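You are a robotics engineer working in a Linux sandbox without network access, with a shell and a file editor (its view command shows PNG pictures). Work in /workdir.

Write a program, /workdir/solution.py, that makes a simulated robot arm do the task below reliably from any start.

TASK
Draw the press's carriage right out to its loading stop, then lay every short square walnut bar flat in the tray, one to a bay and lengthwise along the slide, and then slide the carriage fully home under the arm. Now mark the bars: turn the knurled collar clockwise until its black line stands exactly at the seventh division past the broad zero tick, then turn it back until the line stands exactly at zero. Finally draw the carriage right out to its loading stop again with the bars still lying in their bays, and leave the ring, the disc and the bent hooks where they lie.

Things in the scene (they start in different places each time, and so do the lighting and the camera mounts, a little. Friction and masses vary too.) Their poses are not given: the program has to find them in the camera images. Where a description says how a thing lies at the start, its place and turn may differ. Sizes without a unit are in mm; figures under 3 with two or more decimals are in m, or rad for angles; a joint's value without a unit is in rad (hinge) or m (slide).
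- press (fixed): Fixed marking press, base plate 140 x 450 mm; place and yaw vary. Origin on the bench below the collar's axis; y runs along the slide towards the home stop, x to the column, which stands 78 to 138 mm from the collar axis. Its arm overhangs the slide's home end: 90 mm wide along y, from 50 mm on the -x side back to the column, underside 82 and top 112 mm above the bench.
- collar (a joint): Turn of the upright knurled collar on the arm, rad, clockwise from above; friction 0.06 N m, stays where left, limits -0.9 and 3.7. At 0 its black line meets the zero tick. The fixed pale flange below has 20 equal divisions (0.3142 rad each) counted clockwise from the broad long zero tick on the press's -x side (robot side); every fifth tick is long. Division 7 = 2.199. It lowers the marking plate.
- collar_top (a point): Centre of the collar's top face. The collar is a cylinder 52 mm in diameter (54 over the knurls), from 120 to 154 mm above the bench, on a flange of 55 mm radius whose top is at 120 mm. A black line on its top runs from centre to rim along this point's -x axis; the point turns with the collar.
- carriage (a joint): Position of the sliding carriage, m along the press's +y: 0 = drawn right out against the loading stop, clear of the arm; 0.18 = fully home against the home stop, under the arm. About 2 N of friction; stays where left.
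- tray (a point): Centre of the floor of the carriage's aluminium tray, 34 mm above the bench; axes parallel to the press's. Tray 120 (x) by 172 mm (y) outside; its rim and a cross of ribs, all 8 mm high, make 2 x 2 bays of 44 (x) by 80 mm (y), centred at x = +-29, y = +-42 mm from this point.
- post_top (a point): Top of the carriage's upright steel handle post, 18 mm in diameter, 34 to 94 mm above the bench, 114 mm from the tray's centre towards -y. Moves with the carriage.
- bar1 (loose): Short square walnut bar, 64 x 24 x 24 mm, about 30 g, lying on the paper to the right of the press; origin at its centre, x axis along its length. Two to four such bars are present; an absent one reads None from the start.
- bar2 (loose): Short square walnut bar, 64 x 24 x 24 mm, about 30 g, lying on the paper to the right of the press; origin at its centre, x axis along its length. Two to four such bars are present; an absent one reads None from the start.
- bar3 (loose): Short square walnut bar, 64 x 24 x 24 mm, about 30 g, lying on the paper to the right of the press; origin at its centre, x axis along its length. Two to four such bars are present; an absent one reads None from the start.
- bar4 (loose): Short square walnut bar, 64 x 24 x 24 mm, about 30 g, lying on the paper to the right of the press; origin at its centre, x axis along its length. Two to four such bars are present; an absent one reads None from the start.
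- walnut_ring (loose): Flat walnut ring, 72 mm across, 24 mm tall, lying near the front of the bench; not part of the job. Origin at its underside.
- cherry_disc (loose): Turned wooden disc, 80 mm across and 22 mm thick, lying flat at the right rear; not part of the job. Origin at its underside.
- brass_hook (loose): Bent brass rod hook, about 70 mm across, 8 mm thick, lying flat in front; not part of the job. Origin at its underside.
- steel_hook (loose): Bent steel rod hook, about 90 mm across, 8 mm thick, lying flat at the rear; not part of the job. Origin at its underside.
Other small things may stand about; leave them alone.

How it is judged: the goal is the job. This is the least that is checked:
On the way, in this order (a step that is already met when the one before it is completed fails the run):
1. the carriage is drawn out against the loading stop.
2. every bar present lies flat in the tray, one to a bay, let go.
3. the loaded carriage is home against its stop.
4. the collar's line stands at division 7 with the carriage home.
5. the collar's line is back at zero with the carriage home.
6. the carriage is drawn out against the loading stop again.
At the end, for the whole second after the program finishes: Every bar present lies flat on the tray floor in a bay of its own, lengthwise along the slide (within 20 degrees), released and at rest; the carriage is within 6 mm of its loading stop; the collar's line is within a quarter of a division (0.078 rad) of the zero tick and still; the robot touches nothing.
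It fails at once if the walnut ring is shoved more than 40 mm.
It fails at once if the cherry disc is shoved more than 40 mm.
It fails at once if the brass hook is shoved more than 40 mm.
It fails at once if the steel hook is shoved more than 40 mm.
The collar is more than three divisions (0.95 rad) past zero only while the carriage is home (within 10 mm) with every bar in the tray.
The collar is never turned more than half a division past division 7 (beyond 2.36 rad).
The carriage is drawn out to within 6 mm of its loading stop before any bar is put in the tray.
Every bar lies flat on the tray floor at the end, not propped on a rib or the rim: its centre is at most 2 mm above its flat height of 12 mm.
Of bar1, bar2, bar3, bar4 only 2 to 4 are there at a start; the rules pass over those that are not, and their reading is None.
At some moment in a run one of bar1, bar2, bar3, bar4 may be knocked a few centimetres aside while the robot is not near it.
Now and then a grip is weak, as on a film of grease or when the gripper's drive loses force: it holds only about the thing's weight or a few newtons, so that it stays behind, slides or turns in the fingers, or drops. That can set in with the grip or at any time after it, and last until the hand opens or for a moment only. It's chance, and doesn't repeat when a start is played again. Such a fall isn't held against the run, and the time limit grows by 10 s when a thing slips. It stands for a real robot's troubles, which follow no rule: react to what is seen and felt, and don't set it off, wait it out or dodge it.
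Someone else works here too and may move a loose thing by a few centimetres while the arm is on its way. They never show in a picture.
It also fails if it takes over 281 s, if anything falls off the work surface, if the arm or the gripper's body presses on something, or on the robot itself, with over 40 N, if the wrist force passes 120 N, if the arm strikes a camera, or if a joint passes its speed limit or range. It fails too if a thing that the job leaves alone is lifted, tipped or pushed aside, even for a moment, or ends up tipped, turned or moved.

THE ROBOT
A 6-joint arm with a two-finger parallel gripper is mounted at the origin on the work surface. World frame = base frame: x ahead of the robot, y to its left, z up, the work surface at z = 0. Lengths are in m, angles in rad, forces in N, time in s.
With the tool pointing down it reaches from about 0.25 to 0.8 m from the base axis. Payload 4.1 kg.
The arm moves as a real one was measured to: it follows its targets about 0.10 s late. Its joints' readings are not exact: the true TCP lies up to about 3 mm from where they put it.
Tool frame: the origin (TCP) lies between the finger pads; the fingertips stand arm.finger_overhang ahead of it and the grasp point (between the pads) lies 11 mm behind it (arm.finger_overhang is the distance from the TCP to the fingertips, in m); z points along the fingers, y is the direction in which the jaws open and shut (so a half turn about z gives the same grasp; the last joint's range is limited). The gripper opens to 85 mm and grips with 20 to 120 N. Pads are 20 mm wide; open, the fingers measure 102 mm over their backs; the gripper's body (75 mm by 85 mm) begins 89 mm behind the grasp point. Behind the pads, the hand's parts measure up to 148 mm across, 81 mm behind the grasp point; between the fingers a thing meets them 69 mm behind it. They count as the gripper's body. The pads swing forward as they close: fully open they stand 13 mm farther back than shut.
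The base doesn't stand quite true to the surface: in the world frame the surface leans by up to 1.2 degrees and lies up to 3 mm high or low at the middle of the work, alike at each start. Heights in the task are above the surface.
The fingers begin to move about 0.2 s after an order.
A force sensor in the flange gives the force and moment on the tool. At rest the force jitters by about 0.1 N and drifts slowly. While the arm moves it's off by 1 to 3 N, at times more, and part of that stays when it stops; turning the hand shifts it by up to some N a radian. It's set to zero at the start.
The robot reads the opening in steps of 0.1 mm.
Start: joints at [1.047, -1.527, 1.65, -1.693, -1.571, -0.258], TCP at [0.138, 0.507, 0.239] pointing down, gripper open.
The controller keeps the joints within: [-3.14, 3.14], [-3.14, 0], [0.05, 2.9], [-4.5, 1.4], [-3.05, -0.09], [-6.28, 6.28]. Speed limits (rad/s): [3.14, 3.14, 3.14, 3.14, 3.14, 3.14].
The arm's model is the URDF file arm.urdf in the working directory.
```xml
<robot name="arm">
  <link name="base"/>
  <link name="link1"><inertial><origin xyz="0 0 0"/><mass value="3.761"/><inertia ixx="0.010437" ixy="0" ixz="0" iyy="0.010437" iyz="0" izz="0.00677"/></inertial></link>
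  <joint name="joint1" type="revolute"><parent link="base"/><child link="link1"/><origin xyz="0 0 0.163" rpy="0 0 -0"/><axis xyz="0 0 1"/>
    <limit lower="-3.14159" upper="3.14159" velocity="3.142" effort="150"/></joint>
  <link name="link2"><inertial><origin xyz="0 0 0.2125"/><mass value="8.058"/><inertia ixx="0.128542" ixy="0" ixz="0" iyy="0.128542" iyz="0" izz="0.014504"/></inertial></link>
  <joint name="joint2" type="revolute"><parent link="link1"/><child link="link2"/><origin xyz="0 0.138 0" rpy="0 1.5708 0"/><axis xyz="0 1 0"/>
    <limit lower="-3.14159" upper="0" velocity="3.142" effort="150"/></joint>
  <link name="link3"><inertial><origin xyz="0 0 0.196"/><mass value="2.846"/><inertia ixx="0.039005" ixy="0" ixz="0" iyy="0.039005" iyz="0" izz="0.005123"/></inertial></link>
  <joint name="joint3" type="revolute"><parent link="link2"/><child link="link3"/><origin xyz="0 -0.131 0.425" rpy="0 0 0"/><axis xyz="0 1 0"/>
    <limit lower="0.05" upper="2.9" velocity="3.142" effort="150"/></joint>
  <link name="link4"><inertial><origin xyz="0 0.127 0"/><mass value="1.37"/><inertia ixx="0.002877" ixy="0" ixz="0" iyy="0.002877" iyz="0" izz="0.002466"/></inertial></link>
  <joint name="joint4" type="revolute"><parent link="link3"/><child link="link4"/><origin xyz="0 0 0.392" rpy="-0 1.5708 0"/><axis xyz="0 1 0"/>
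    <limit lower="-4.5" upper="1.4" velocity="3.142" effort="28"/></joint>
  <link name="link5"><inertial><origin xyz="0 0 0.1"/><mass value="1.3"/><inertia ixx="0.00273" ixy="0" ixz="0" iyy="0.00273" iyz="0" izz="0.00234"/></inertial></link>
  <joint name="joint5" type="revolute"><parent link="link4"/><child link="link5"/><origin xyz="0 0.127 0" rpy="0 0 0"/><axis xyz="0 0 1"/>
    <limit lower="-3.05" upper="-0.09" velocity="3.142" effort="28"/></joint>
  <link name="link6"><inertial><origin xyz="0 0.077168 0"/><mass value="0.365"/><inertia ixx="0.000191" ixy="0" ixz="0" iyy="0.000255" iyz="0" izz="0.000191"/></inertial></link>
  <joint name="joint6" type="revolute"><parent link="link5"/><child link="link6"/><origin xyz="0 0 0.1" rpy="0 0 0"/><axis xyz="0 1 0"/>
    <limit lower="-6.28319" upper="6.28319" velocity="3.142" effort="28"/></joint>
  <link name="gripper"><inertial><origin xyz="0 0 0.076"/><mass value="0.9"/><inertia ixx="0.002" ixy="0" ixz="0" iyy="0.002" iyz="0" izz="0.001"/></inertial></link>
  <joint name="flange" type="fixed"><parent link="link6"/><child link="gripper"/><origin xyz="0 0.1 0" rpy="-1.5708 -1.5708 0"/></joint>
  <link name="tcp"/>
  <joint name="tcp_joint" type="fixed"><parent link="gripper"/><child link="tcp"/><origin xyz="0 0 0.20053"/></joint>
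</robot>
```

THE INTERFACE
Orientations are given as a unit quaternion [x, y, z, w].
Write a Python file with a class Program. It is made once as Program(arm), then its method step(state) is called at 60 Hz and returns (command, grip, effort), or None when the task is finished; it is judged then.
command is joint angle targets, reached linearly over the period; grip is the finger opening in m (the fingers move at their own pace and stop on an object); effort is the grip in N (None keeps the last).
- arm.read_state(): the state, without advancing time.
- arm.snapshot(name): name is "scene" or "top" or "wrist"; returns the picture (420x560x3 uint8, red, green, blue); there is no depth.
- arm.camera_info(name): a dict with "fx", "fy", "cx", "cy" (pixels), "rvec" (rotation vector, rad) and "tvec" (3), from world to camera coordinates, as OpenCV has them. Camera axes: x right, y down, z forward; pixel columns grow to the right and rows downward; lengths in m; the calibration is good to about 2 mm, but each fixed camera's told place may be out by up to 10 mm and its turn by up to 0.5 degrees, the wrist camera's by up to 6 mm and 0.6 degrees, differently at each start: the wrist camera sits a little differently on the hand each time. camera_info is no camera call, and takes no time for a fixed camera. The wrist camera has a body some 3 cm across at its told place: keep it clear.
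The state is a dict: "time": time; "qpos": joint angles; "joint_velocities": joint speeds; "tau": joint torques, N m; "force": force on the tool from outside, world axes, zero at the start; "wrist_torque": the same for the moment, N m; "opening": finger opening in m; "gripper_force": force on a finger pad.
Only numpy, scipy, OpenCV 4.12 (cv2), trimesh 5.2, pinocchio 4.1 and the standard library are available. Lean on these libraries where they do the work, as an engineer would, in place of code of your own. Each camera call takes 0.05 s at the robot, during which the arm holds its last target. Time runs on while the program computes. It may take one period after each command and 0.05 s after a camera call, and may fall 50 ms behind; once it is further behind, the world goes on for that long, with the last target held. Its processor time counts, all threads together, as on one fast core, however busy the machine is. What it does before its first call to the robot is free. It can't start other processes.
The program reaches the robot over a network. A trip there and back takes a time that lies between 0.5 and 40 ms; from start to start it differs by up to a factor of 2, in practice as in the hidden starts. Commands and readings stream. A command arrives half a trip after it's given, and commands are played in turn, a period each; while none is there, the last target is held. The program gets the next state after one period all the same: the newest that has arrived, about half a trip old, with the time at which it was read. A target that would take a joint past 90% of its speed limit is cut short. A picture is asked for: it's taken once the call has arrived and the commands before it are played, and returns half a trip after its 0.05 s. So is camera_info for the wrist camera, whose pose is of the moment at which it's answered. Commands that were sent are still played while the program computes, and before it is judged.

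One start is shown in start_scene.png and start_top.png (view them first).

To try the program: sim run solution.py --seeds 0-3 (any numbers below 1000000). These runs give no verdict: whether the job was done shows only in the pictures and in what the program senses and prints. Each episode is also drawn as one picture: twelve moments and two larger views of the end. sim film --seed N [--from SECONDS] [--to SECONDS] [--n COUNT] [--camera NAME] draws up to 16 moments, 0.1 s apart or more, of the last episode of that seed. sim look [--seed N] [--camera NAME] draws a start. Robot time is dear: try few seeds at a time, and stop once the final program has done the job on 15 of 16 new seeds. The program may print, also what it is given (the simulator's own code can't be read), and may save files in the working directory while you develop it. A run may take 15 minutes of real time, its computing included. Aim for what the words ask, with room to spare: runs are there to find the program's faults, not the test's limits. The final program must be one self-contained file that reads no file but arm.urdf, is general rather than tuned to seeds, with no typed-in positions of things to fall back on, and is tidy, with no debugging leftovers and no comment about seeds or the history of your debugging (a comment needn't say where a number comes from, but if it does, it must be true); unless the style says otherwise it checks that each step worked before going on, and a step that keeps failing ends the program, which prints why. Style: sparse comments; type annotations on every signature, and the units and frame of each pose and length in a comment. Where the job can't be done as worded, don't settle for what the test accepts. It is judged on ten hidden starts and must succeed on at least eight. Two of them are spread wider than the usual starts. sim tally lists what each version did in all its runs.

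View /workdir/start_scene.png

View /workdir/start_top.png

```bash
cd /workdir; ls -la; sim --help; sim run --help; sim look --help; sim film --help; nproc; python3 -V
```

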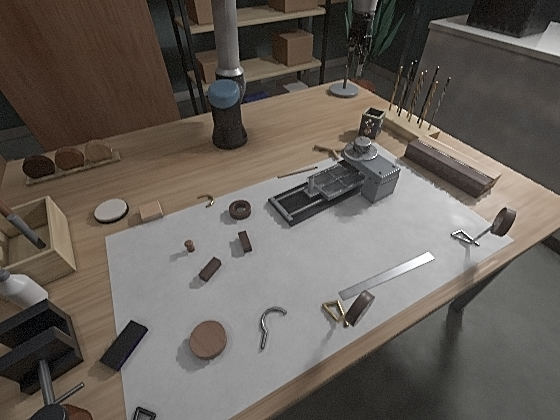

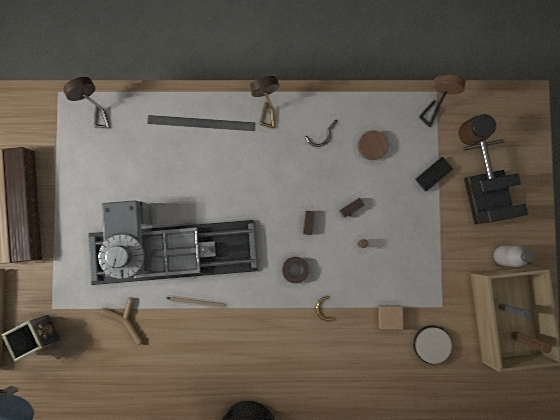

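```text
total 688
drwxr-xr-x  3 agent agent   4096 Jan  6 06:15 .
drwxr-xr-x 23 root  root    4096 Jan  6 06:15 ..
-rw-r--r--  1 agent agent   2854 Jan  1  1970 arm.urdf
drwxr-xr-x  2 agent agent   4096 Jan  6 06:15 pics
-rw-r--r--  1 agent agent 372784 Jan  1  1970 start_scene.png
-rw-r--r--  1 agent agent 310702 Jan  1  1970 start_top.png
usage: sim [-h] {run,look,film,tally} ...

positional arguments:
  {run,look,film,tally}

options:
  -h, --help            show this help message and exit
usage: sim run [-h] [--seeds SEEDS] [--film] program

positional arguments:
  program

options:
  -h, --help     show this help message and exit
  --seeds SEEDS
  --film
usage: sim look [-h] [--seed SEED] [--camera CAMERA]

options:
  -h, --help       show this help message and exit
  --seed SEED
  --camera CAMERA
usage: sim film [-h] [--seed SEED] [--from START] [--to STOP] [--n N]
                [--camera CAMERA]

options:
  -h, --help       show this help message and exit
  --seed SEED
  --from START
  --to STOP
  --n N
  --camera CAMERA
4
Python 3.13.15
```

```bash
cd /workdir; for s in 0 1 2 3 4 5; do sim look --seed $s --camera top; done; sim look --seed 0 --camera wrist; ls pics; cat arm.urdf | head -5; sim tally
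```

```text
picture: /workdir/pics/look_1.png
picture: /workdir/pics/look_2.png
picture: /workdir/pics/look_3.png
picture: /workdir/pics/look_4.png
picture: /workdir/pics/look_5.png
picture: /workdir/pics/look_6.png
picture: /workdir/pics/look_7.png
look_1.png
look_2.png
look_3.png
look_4.png
look_5.png
look_6.png
look_7.png
<robot name="arm">
  <link name="base"/>
  <link name="link1"><inertial><origin xyz="0 0 0"/><mass value="3.761"/><inertia ixx="0.010437" ixy="0" ixz="0" iyy="0.010437" iyz="0" izz="0.00677"/></inertial></link>
  <joint name="joint1" type="revolute"><parent link="base"/><child link="link1"/><origin xyz="0 0 0.163" rpy="0 0 -0"/><axis xyz="0 0 1"/>
    <limit lower="-3.14159" upper="3.14159" velocity="3.142" effort="150"/></joint>
no runs yet
```

```bash
cd /workdir; python3 -c "
import cv2,numpy as np
ims=[cv2.imread(f'pics/look_{i}.png') for i in range(1,7)]
print(ims[0].shape)
cv2.imwrite('m.png',np.vstack([np.hstack(ims[i:i+3]) for i in (0,3)]))"
```

View /workdir/m.png

View /workdir/pics/look_7.png

```text
(420, 560, 3)
```

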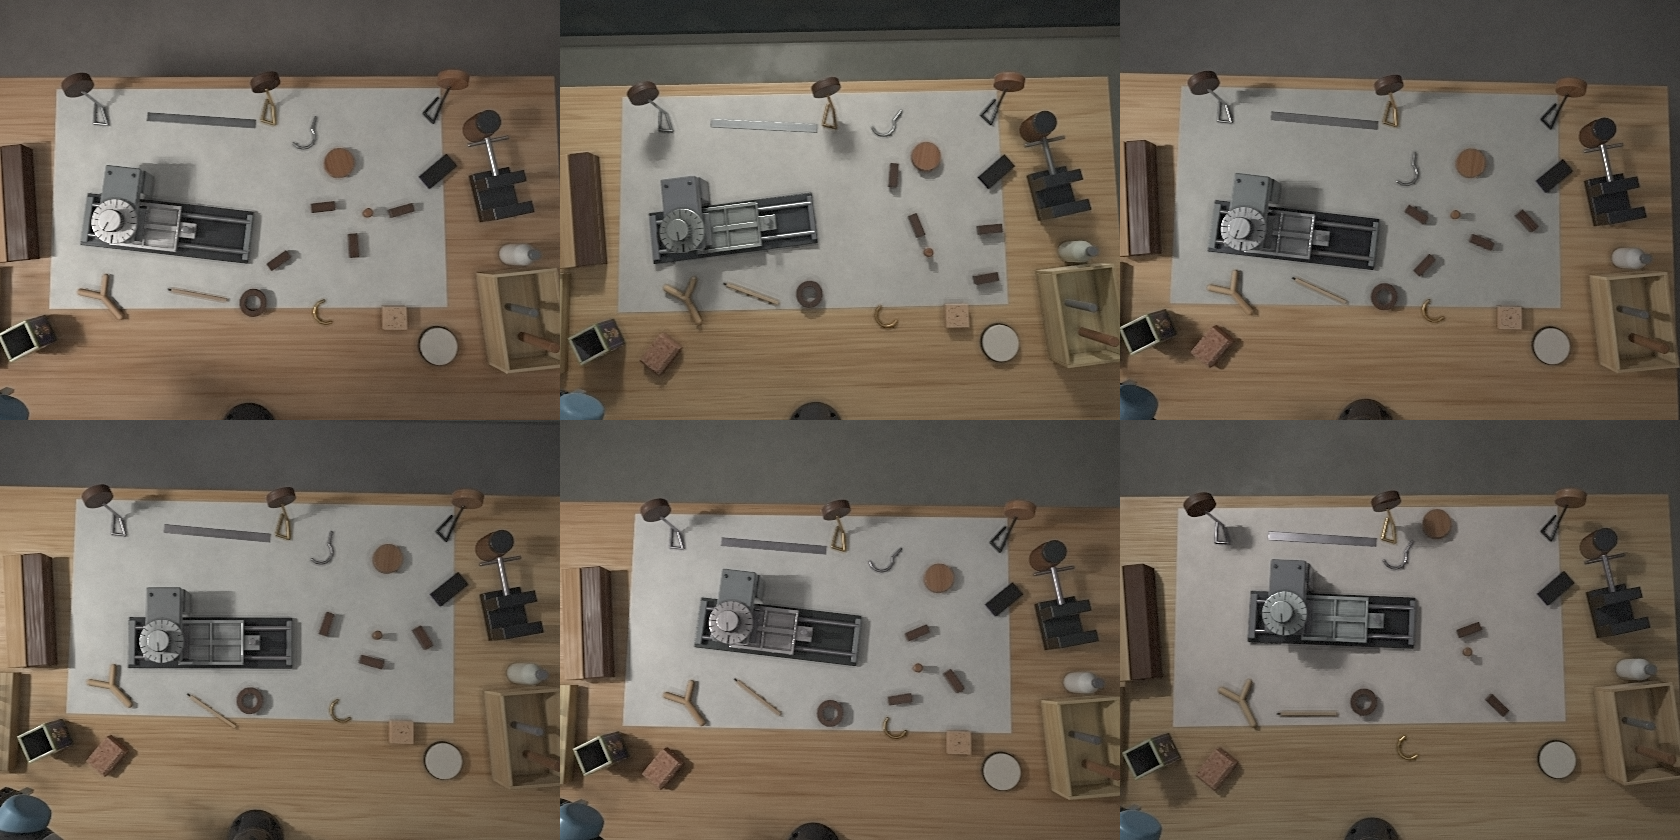

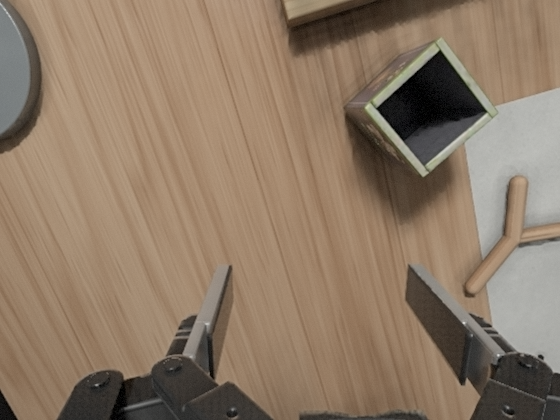

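```bash
cd /workdir; mkdir -p d; cat > probe0.py <<'E'
import numpy as np, cv2, pickle, time
class Program:
    def __init__(s, arm):
        s.arm=arm
        print(arm.finger_overhang, [a for a in dir(arm) if not a.startswith('_')])
        st=arm.read_state(); print(st)
        for n in ('scene','top','wrist'):
            print(n, arm.camera_info(n))
        import pinocchio as pin
        m=pin.buildModelFromUrdf('arm.urdf'); d=m.createData()
        pin.framesForwardKinematics(m,d,np.array(st['qpos'])); T=d.oMf[m.getFrameId('tcp')].homogeneous
        c=arm.camera_info('wrist'); C=np.eye(4); C[:3,:3]=cv2.Rodrigues(np.array(c['rvec']))[0]; C[:3,3]=c['tvec']
        print(T.round(4)); print((np.linalg.inv(T)@np.linalg.inv(C)).round(4))
        for n in ('scene','top'):
            c=arm.camera_info(n); C=np.eye(4); C[:3,:3]=cv2.Rodrigues(np.array(c['rvec']))[0]; C[:3,3]=c['tvec']; print(np.linalg.inv(C).round(3))
    def step(s,st): return None
E
sim run probe0.py --seeds 0-1
for s in 6 7 8 9 10 11 12 13 14 15 16 17; do sim look --seed $s --camera top; done; ls pics
```

```text
seed 0: ran (1.35 s, 0.05 s of it while the program computed)
  peaks (forces smoothed over 0.04 s; joint_speed as a share of its limit): {'wrist_N': 0.02, 'joint_speed': 0.0}
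  printed:
    0.008 ['Unreachable', 'camera_info', 'finger_overhang', 'read_state', 'snapshot']
    {'time': 0.0, 'qpos': array([ 1.046892, -1.527108,  1.649616, -1.6932  , -1.5708  , -0.25812 ]), 'joint_velocities': array([ 0.00052378, -0.00031486, -0.00110583, -0.0003662 , -0.00088354,
           -0.00016388]), 'tau': array([-8.66714706e-02, -2.50518858e+01, -2.29229384e+01, -2.50547924e+00,
           -1.32679746e-02,  3.94764191e-03]), 'force': array([0., 0., 0.]), 'wrist_torque': array([-4.09593247e-05, -5.76310784e-04,  3.48616387e-04]), 'gripper_force': 0.0, 'opening': 0.08536}
    scene {'fx': 279.6375645128391, 'fy': 279.6375645128391, 'cx': 280.5403650069916, 'cy': 209.0906871280457, 'rvec': array([ 2.07575104,  1.27144861, -0.49716666]), 'tvec': array([-0.20242568, -0.29991722,  1.21531312])}
    top {'fx': 462.66824568695023, 'fy': 462.66824568695023, 'cx': 275.9229916152766, 'cy': 213.49374054720025, 'rvec': array([ 2.16855575, -2.19153832,  0.06987759]), 'tvec': array([-0.06662497,  0.57728556,  1.21359363])}
    wrist {'fx': 382.47372718862323, 'fy': 382.47372718862323, 'cx': 280.09706703803346, 'cy': 213.95934540997675, 'rvec': array([-2.85195878,  0.38235881,  0.05119981]), 'tvec': array([0.01763968, 0.47319868, 0.56480757])}
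    [[ 2.627e-01  9.649e-01 -0.000e+00  1.379e-01]
     [ 9.649e-01 -2.627e-01 -1.000e-04  5.065e-01]
     [-1.000e-04 -0.000e+00 -1.000e+00  2.391e-01]
     [ 0.000e+00  0.000e+00  0.000e+00  1.000e+00]]
    [[-8.000e-04 -9.648e-01 -2.628e-01  8.010e-02]
     [ 1.000e+00 -7.000e-04 -2.000e-04 -1.720e-02]
     [ 0.000e+00 -2.628e-01  9.648e-01 -1.814e-01]
     [ 0.000e+00  0.000e+00  0.000e+00  1.000e+00]]
    [[ 0.459  0.644 -0.612  1.03 ]
     [ 0.888 -0.322  0.327 -0.314]
     [ 0.013 -0.694 -0.72   0.67 ]
     [ 0.     0.     0.     1.   ]]
    [[-0.01  -0.997  0.073  0.487]
     [-1.     0.011  0.008 -0.083]
     [-0.009 -0.073 -0.997  1.252]
     [ 0.     0.     0.     1.   ]]
seed 1: ran (1.35 s, 0.05 s of it while the program computed)
  peaks (forces smoothed over 0.04 s; joint_speed as a share of its limit): {'wrist_N': 0.02, 'joint_speed': 0.0}
  printed:
    0.008 ['Unreachable', 'camera_info', 'finger_overhang', 'read_state', 'snapshot']
    {'time': 0.0, 'qpos': array([ 1.046904, -1.527096,  1.649604, -1.6932  , -1.5708  , -0.258096]), 'joint_velocities': array([-2.58333743e-04,  2.36470001e-04, -9.39021250e-04,  5.74404984e-05,
            1.29283567e-03,  8.22965570e-04]), 'tau': array([-8.45371972e-02, -2.50647917e+01, -2.29180673e+01, -2.50401763e+00,
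           -2.39219267e-03,  9.17602788e-03]), 'force': array([0., 0., 0.]), 'wrist_torque': array([0.00667977, 0.00445292, 0.00251701]), 'gripper_force': 0.0, 'opening': 0.08536}
    scene {'fx': 279.6375645128391, 'fy': 279.6375645128391, 'cx': 280.5403650069916, 'cy': 209.0906871280457, 'rvec': array([ 2.05910484,  1.20495356, -0.4963674 ]), 'tvec': array([-0.23404528, -0.28087794,  1.20043296])}
    top {'fx': 462.66824568695023, 'fy': 462.66824568695023, 'cx': 275.9229916152766, 'cy': 213.49374054720025, 'rvec': array([ 2.14919943, -2.19414416,  0.0736036 ]), 'tvec': array([-0.04152091,  0.56904124,  1.22780016])}
    wrist {'fx': 382.47372718862323, 'fy': 382.47372718862323, 'cx': 280.09706703803346, 'cy': 213.95934540997675, 'rvec': array([-2.85195878,  0.38235881,  0.05119981]), 'tvec': array([0.01763444, 0.47319838, 0.56480659])}
    [[ 2.627e-01  9.649e-01 -0.000e+00  1.379e-01]
     [ 9.649e-01 -2.627e-01 -1.000e-04  5.066e-01]
     [-1.000e-04 -0.000e+00 -1.000e+00  2.391e-01]
     [ 0.000e+00  0.000e+00  0.000e+00  1.000e+00]]
    [[-8.000e-04 -9.648e-01 -2.628e-01  8.010e-02]
     [ 1.000e+00 -7.000e-04 -2.000e-04 -1.720e-02]
     [ 0.000e+00 -2.628e-01  9.648e-01 -1.814e-01]
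     [ 0.000e+00  0.000e+00  0.000e+00  1.000e+00]]
    [[ 0.496  0.604 -0.624  1.034]
     [ 0.868 -0.331  0.37  -0.334]
     [ 0.017 -0.725 -0.689  0.627]
     [ 0.     0.     0.     1.   ]]
    [[-0.02  -0.996  0.083  0.464]
     [-1.     0.021  0.014 -0.071]
     [-0.016 -0.083 -0.996  1.27 ]
     [ 0.     0.     0.     1.   ]]
2 run
picture: /workdir/pics/look_8.png
picture: /workdir/pics/look_9.png
picture: /workdir/pics/look_10.png
picture: /workdir/pics/look_11.png
picture: /workdir/pics/look_12.png
picture: /workdir/pics/look_13.png
picture: /workdir/pics/look_14.png
picture: /workdir/pics/look_15.png
picture: /workdir/pics/look_16.png
picture: /workdir/pics/look_17.png
picture: /workdir/pics/look_18.png
picture: /workdir/pics/look_19.png
look_1.png
look_10.png
look_11.png
look_12.png
look_13.png
look_14.png
look_15.png
look_16.png
look_17.png
look_18.png
look_19.png
look_2.png
look_3.png
look_4.png
look_5.png
look_6.png
look_7.png
look_8.png
look_9.png
```

```bash
cd /workdir; python3 -c "
import cv2,numpy as np
ims=[cv2.imread(f'pics/look_{i}.png')[50:360] for i in range(8,20)]
cv2.imwrite('m.png',np.vstack([np.hstack(ims[i:i+3]) for i in (0,3,6,9)]))"
```

View /workdir/m.png

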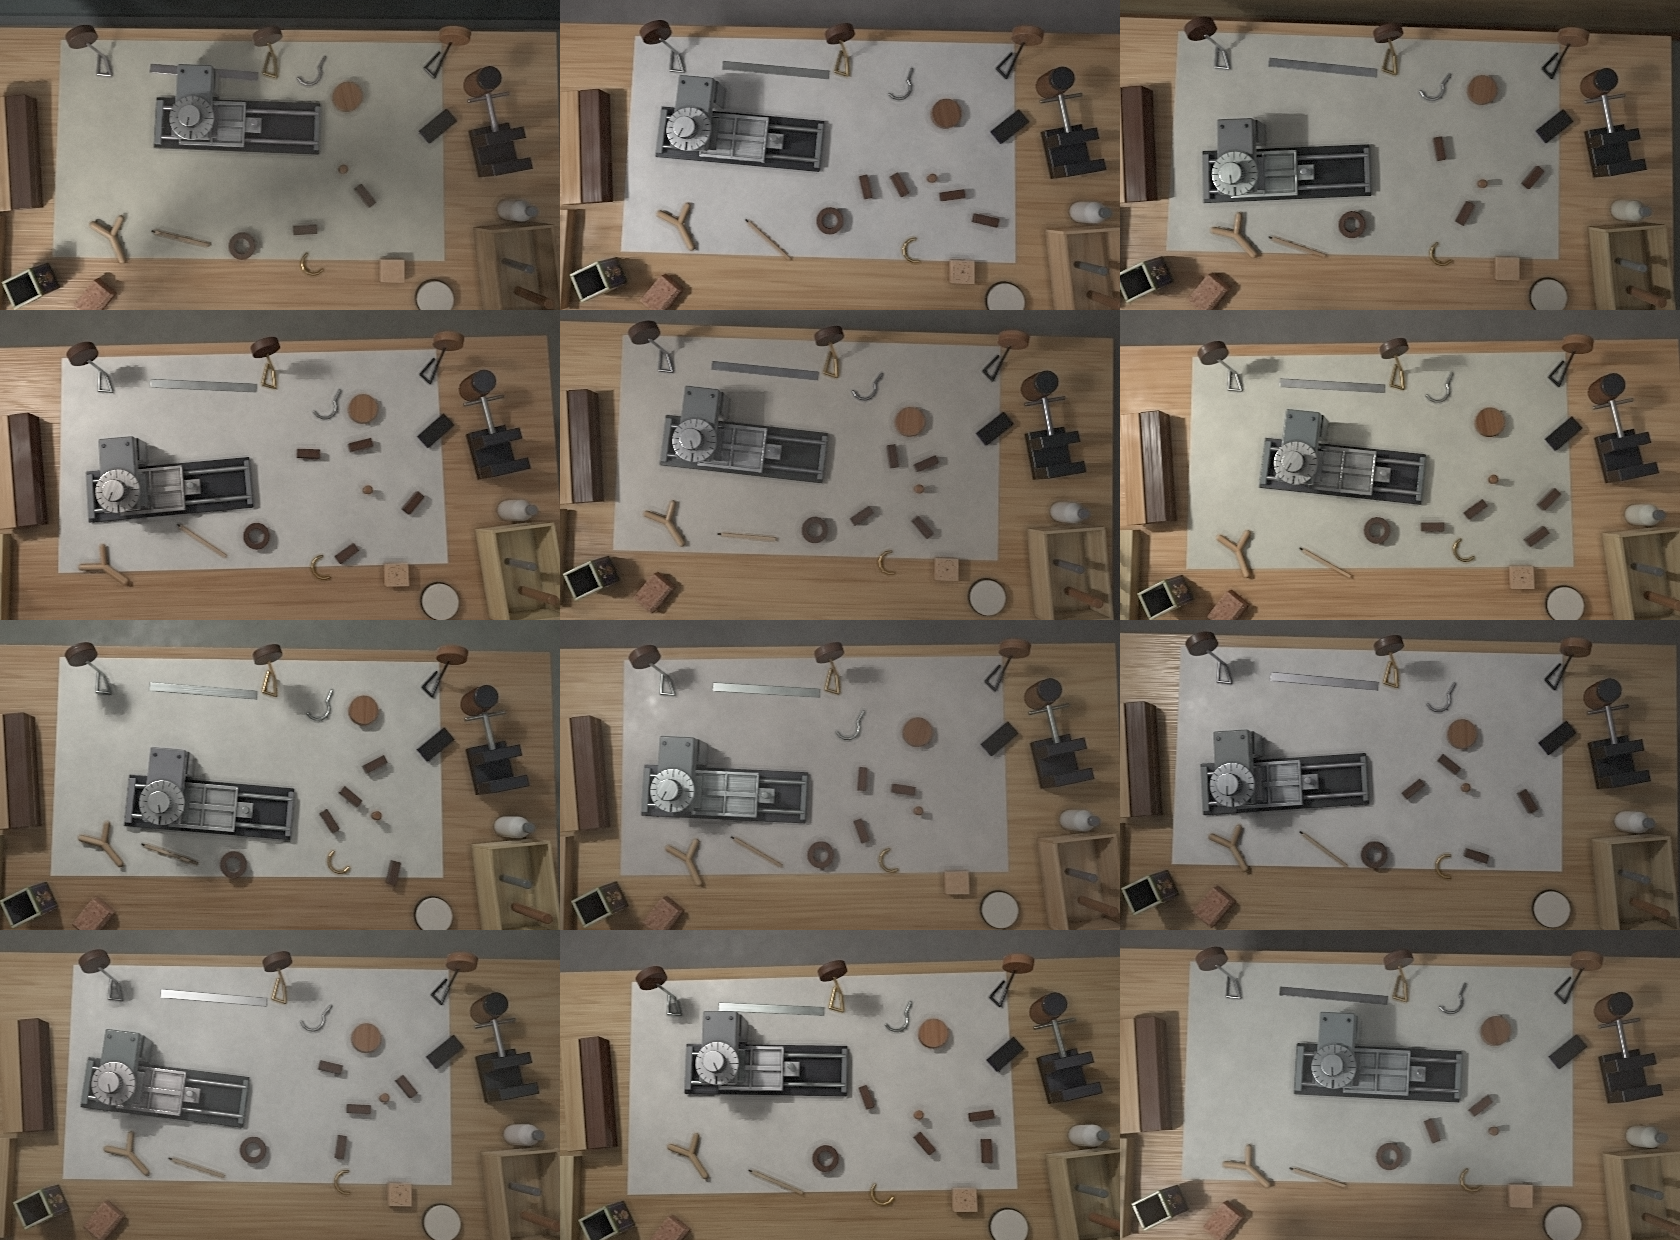

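```bash
cd /workdir; cat > probe1.py <<'E'
import numpy as np, cv2, pickle, pinocchio as pin
from scipy.spatial.transform import Rotation as Rot
def down(p,yaw):
    T=np.eye(4); c,s=np.cos(yaw),np.sin(yaw); T[:3,:3]=[[c,s,0],[s,-c,0],[0,0,-1]]; T[:3,3]=p; return T
def ext(c):
    C=np.eye(4); C[:3,:3]=cv2.Rodrigues(np.array(c['rvec']))[0]; C[:3,3]=c['tvec']; return np.linalg.inv(C)
class Program:
    def __init__(s, arm):
        s.arm=arm; s.m=pin.buildModelFromUrdf('arm.urdf'); s.d=s.m.createData(); s.f=s.m.getFrameId('tcp')
        s.st=arm.read_state(); s.q=np.array(s.st['qpos']); s.g=0.085; s.gen=s.run(); s.rec=[]
        T=s.fk(s.q); s.p=T[:3,3].copy(); s.yaw=np.arctan2(T[1,0],T[0,0])
    def fk(s,q):
        pin.framesForwardKinematics(s.m,s.d,q); return s.d.oMf[s.f].homogeneous.copy()
    def ik(s,T):
        q=s.q.copy()
        for i in range(5):
            e=pin.log6(pin.SE3(np.linalg.inv(s.fk(q))@T)).vector
            q=q+np.linalg.solve(pin.computeFrameJacobian(s.m,s.d,q,s.f),e)
        return q
    def move(s,p,yaw):
        p=np.array(p); n=int(60*max(np.linalg.norm(p-s.p)/0.25,abs(yaw-s.yaw)/1.2,0.5)); p0,y0=s.p,s.yaw
        for i in range(1,n+1):
            u=i/n; u=u**3*(10-15*u+6*u*u); s.p=p0+u*(p-p0); s.yaw=y0+u*(yaw-y0); s.q=s.ik(down(s.p,s.yaw)); yield
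        for i in range(25): yield
    def snap(s,n):
        im=s.arm.snapshot(n); c=s.arm.camera_info(n); s.rec.append(dict(n=n,im=im,c=c,T=s.fk(np.array(s.st['qpos'])),st=s.st)); print(n,(s.fk(np.array(s.st['qpos']))[:3,3]-s.p).round(5),s.st['force'])
    def run(s):
        s.snap('top'); s.snap('scene'); c=s.rec[0]['c']; C=ext(c)
        def bp(u,v,z):
            d=C[:3,:3]@[(u-c['cx'])/c['fx'],(v-c['cy'])/c['fy'],1]; return C[:3,3]+d*(z-C[2,3])/d[2]
        o=bp(113,221,.12); t=bp(170,230,.03); b=bp(335,225,.02); print(o,t,b)
        yield from s.move([*s.p[:2],.26],s.yaw)
        for tgt,z,yaw in [(o,.24,1.45),(o,.24,0),(o,.24,-1.6),(t,.22,-1.6),(t,.22,0),(t,.2,1.45),(t+[0,-.1,0],.14,1.45),(b,.2,1.45),(bp(323,207,.02),.07,1.45)]:
            yield from s.move([tgt[0],tgt[1],z],yaw); s.snap('wrist')
        for g in (0.055,0.024,0):
            s.g=g
            for i in range(60): yield
            s.snap('wrist'); print(s.st['opening'])
        pickle.dump(s.rec,open('d/p1.pkl','wb'))
    def step(s,st):
        s.st=st
        try: next(s.gen)
        except StopIteration: return None
        return s.q,s.g,20
E
sim run probe1.py --seeds 0; python3 -c "
import cv2,numpy as np,pickle
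r=pickle.load(open('d/p1.pkl','rb'))
ims=[x['im'][...,::-1] for x in r[2:]]
cv2.imwrite('m.png',np.vstack([np.hstack(ims[i:i+3]) for i in (0,3,6,9)]))"
```

View /workdir/m.png

```text
seed 0: ran (19.52 s)
  peaks (forces smoothed over 0.04 s; joint_speed as a share of its limit): {'wrist_N': 2.8, 'joint_speed': 0.7}
  printed:
    top [0. 0. 0.] [0. 0. 0.]
    scene [0. 0. 0.] [0. 0. 0.]
    [0.55516029 0.32705219 0.12      ] [0.53512675 0.20796798 0.03      ] [ 0.54419071 -0.22961361  0.02      ]
    wrist [-1.e-05 -0.e+00  0.e+00] [-0.91773732  0.19562915 -0.0694505 ]
    wrist [ 0. -0.  0.] [ 4.16706849 -5.39540775 -0.14637184]
    wrist [ 0.e+00 -1.e-05  0.e+00] [ -0.86023407 -11.56012655   0.07919999]
    wrist [ 0.e+00 -1.e-05  0.e+00] [ -0.15875729 -11.24075774  -0.28339054]
    wrist [-1.e-05 -0.e+00 -1.e-05] [ 4.34591081 -5.18305657 -0.16488453]
    wrist [-0.  0. -0.] [-1.45057607  0.3436177   0.41742454]
    wrist [-0. -0. -0.] [-0.81151215  0.44611375 -0.48106508]
    wrist [ 0.e+00 -1.e-05  0.e+00] [-0.99902193  0.0174427  -0.24236533]
    wrist [-1.e-05  1.e-05 -0.e+00] [-1.3799426   0.33237518  0.06531908]
    wrist [-0. -0. -0.] [-0.92631805  0.13706518 -0.26736425]
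    0.055
    wrist [-0.e+00  0.e+00 -1.e-05] [-1.25411419  0.3574913   0.04217574]
    0.02398
    wrist [-0. -0. -0.] [-1.1351929   0.47907665 -0.08205924]
    0.0
seed 0 drawn, picture: /workdir/pics/film_3_0.png
1 run
```

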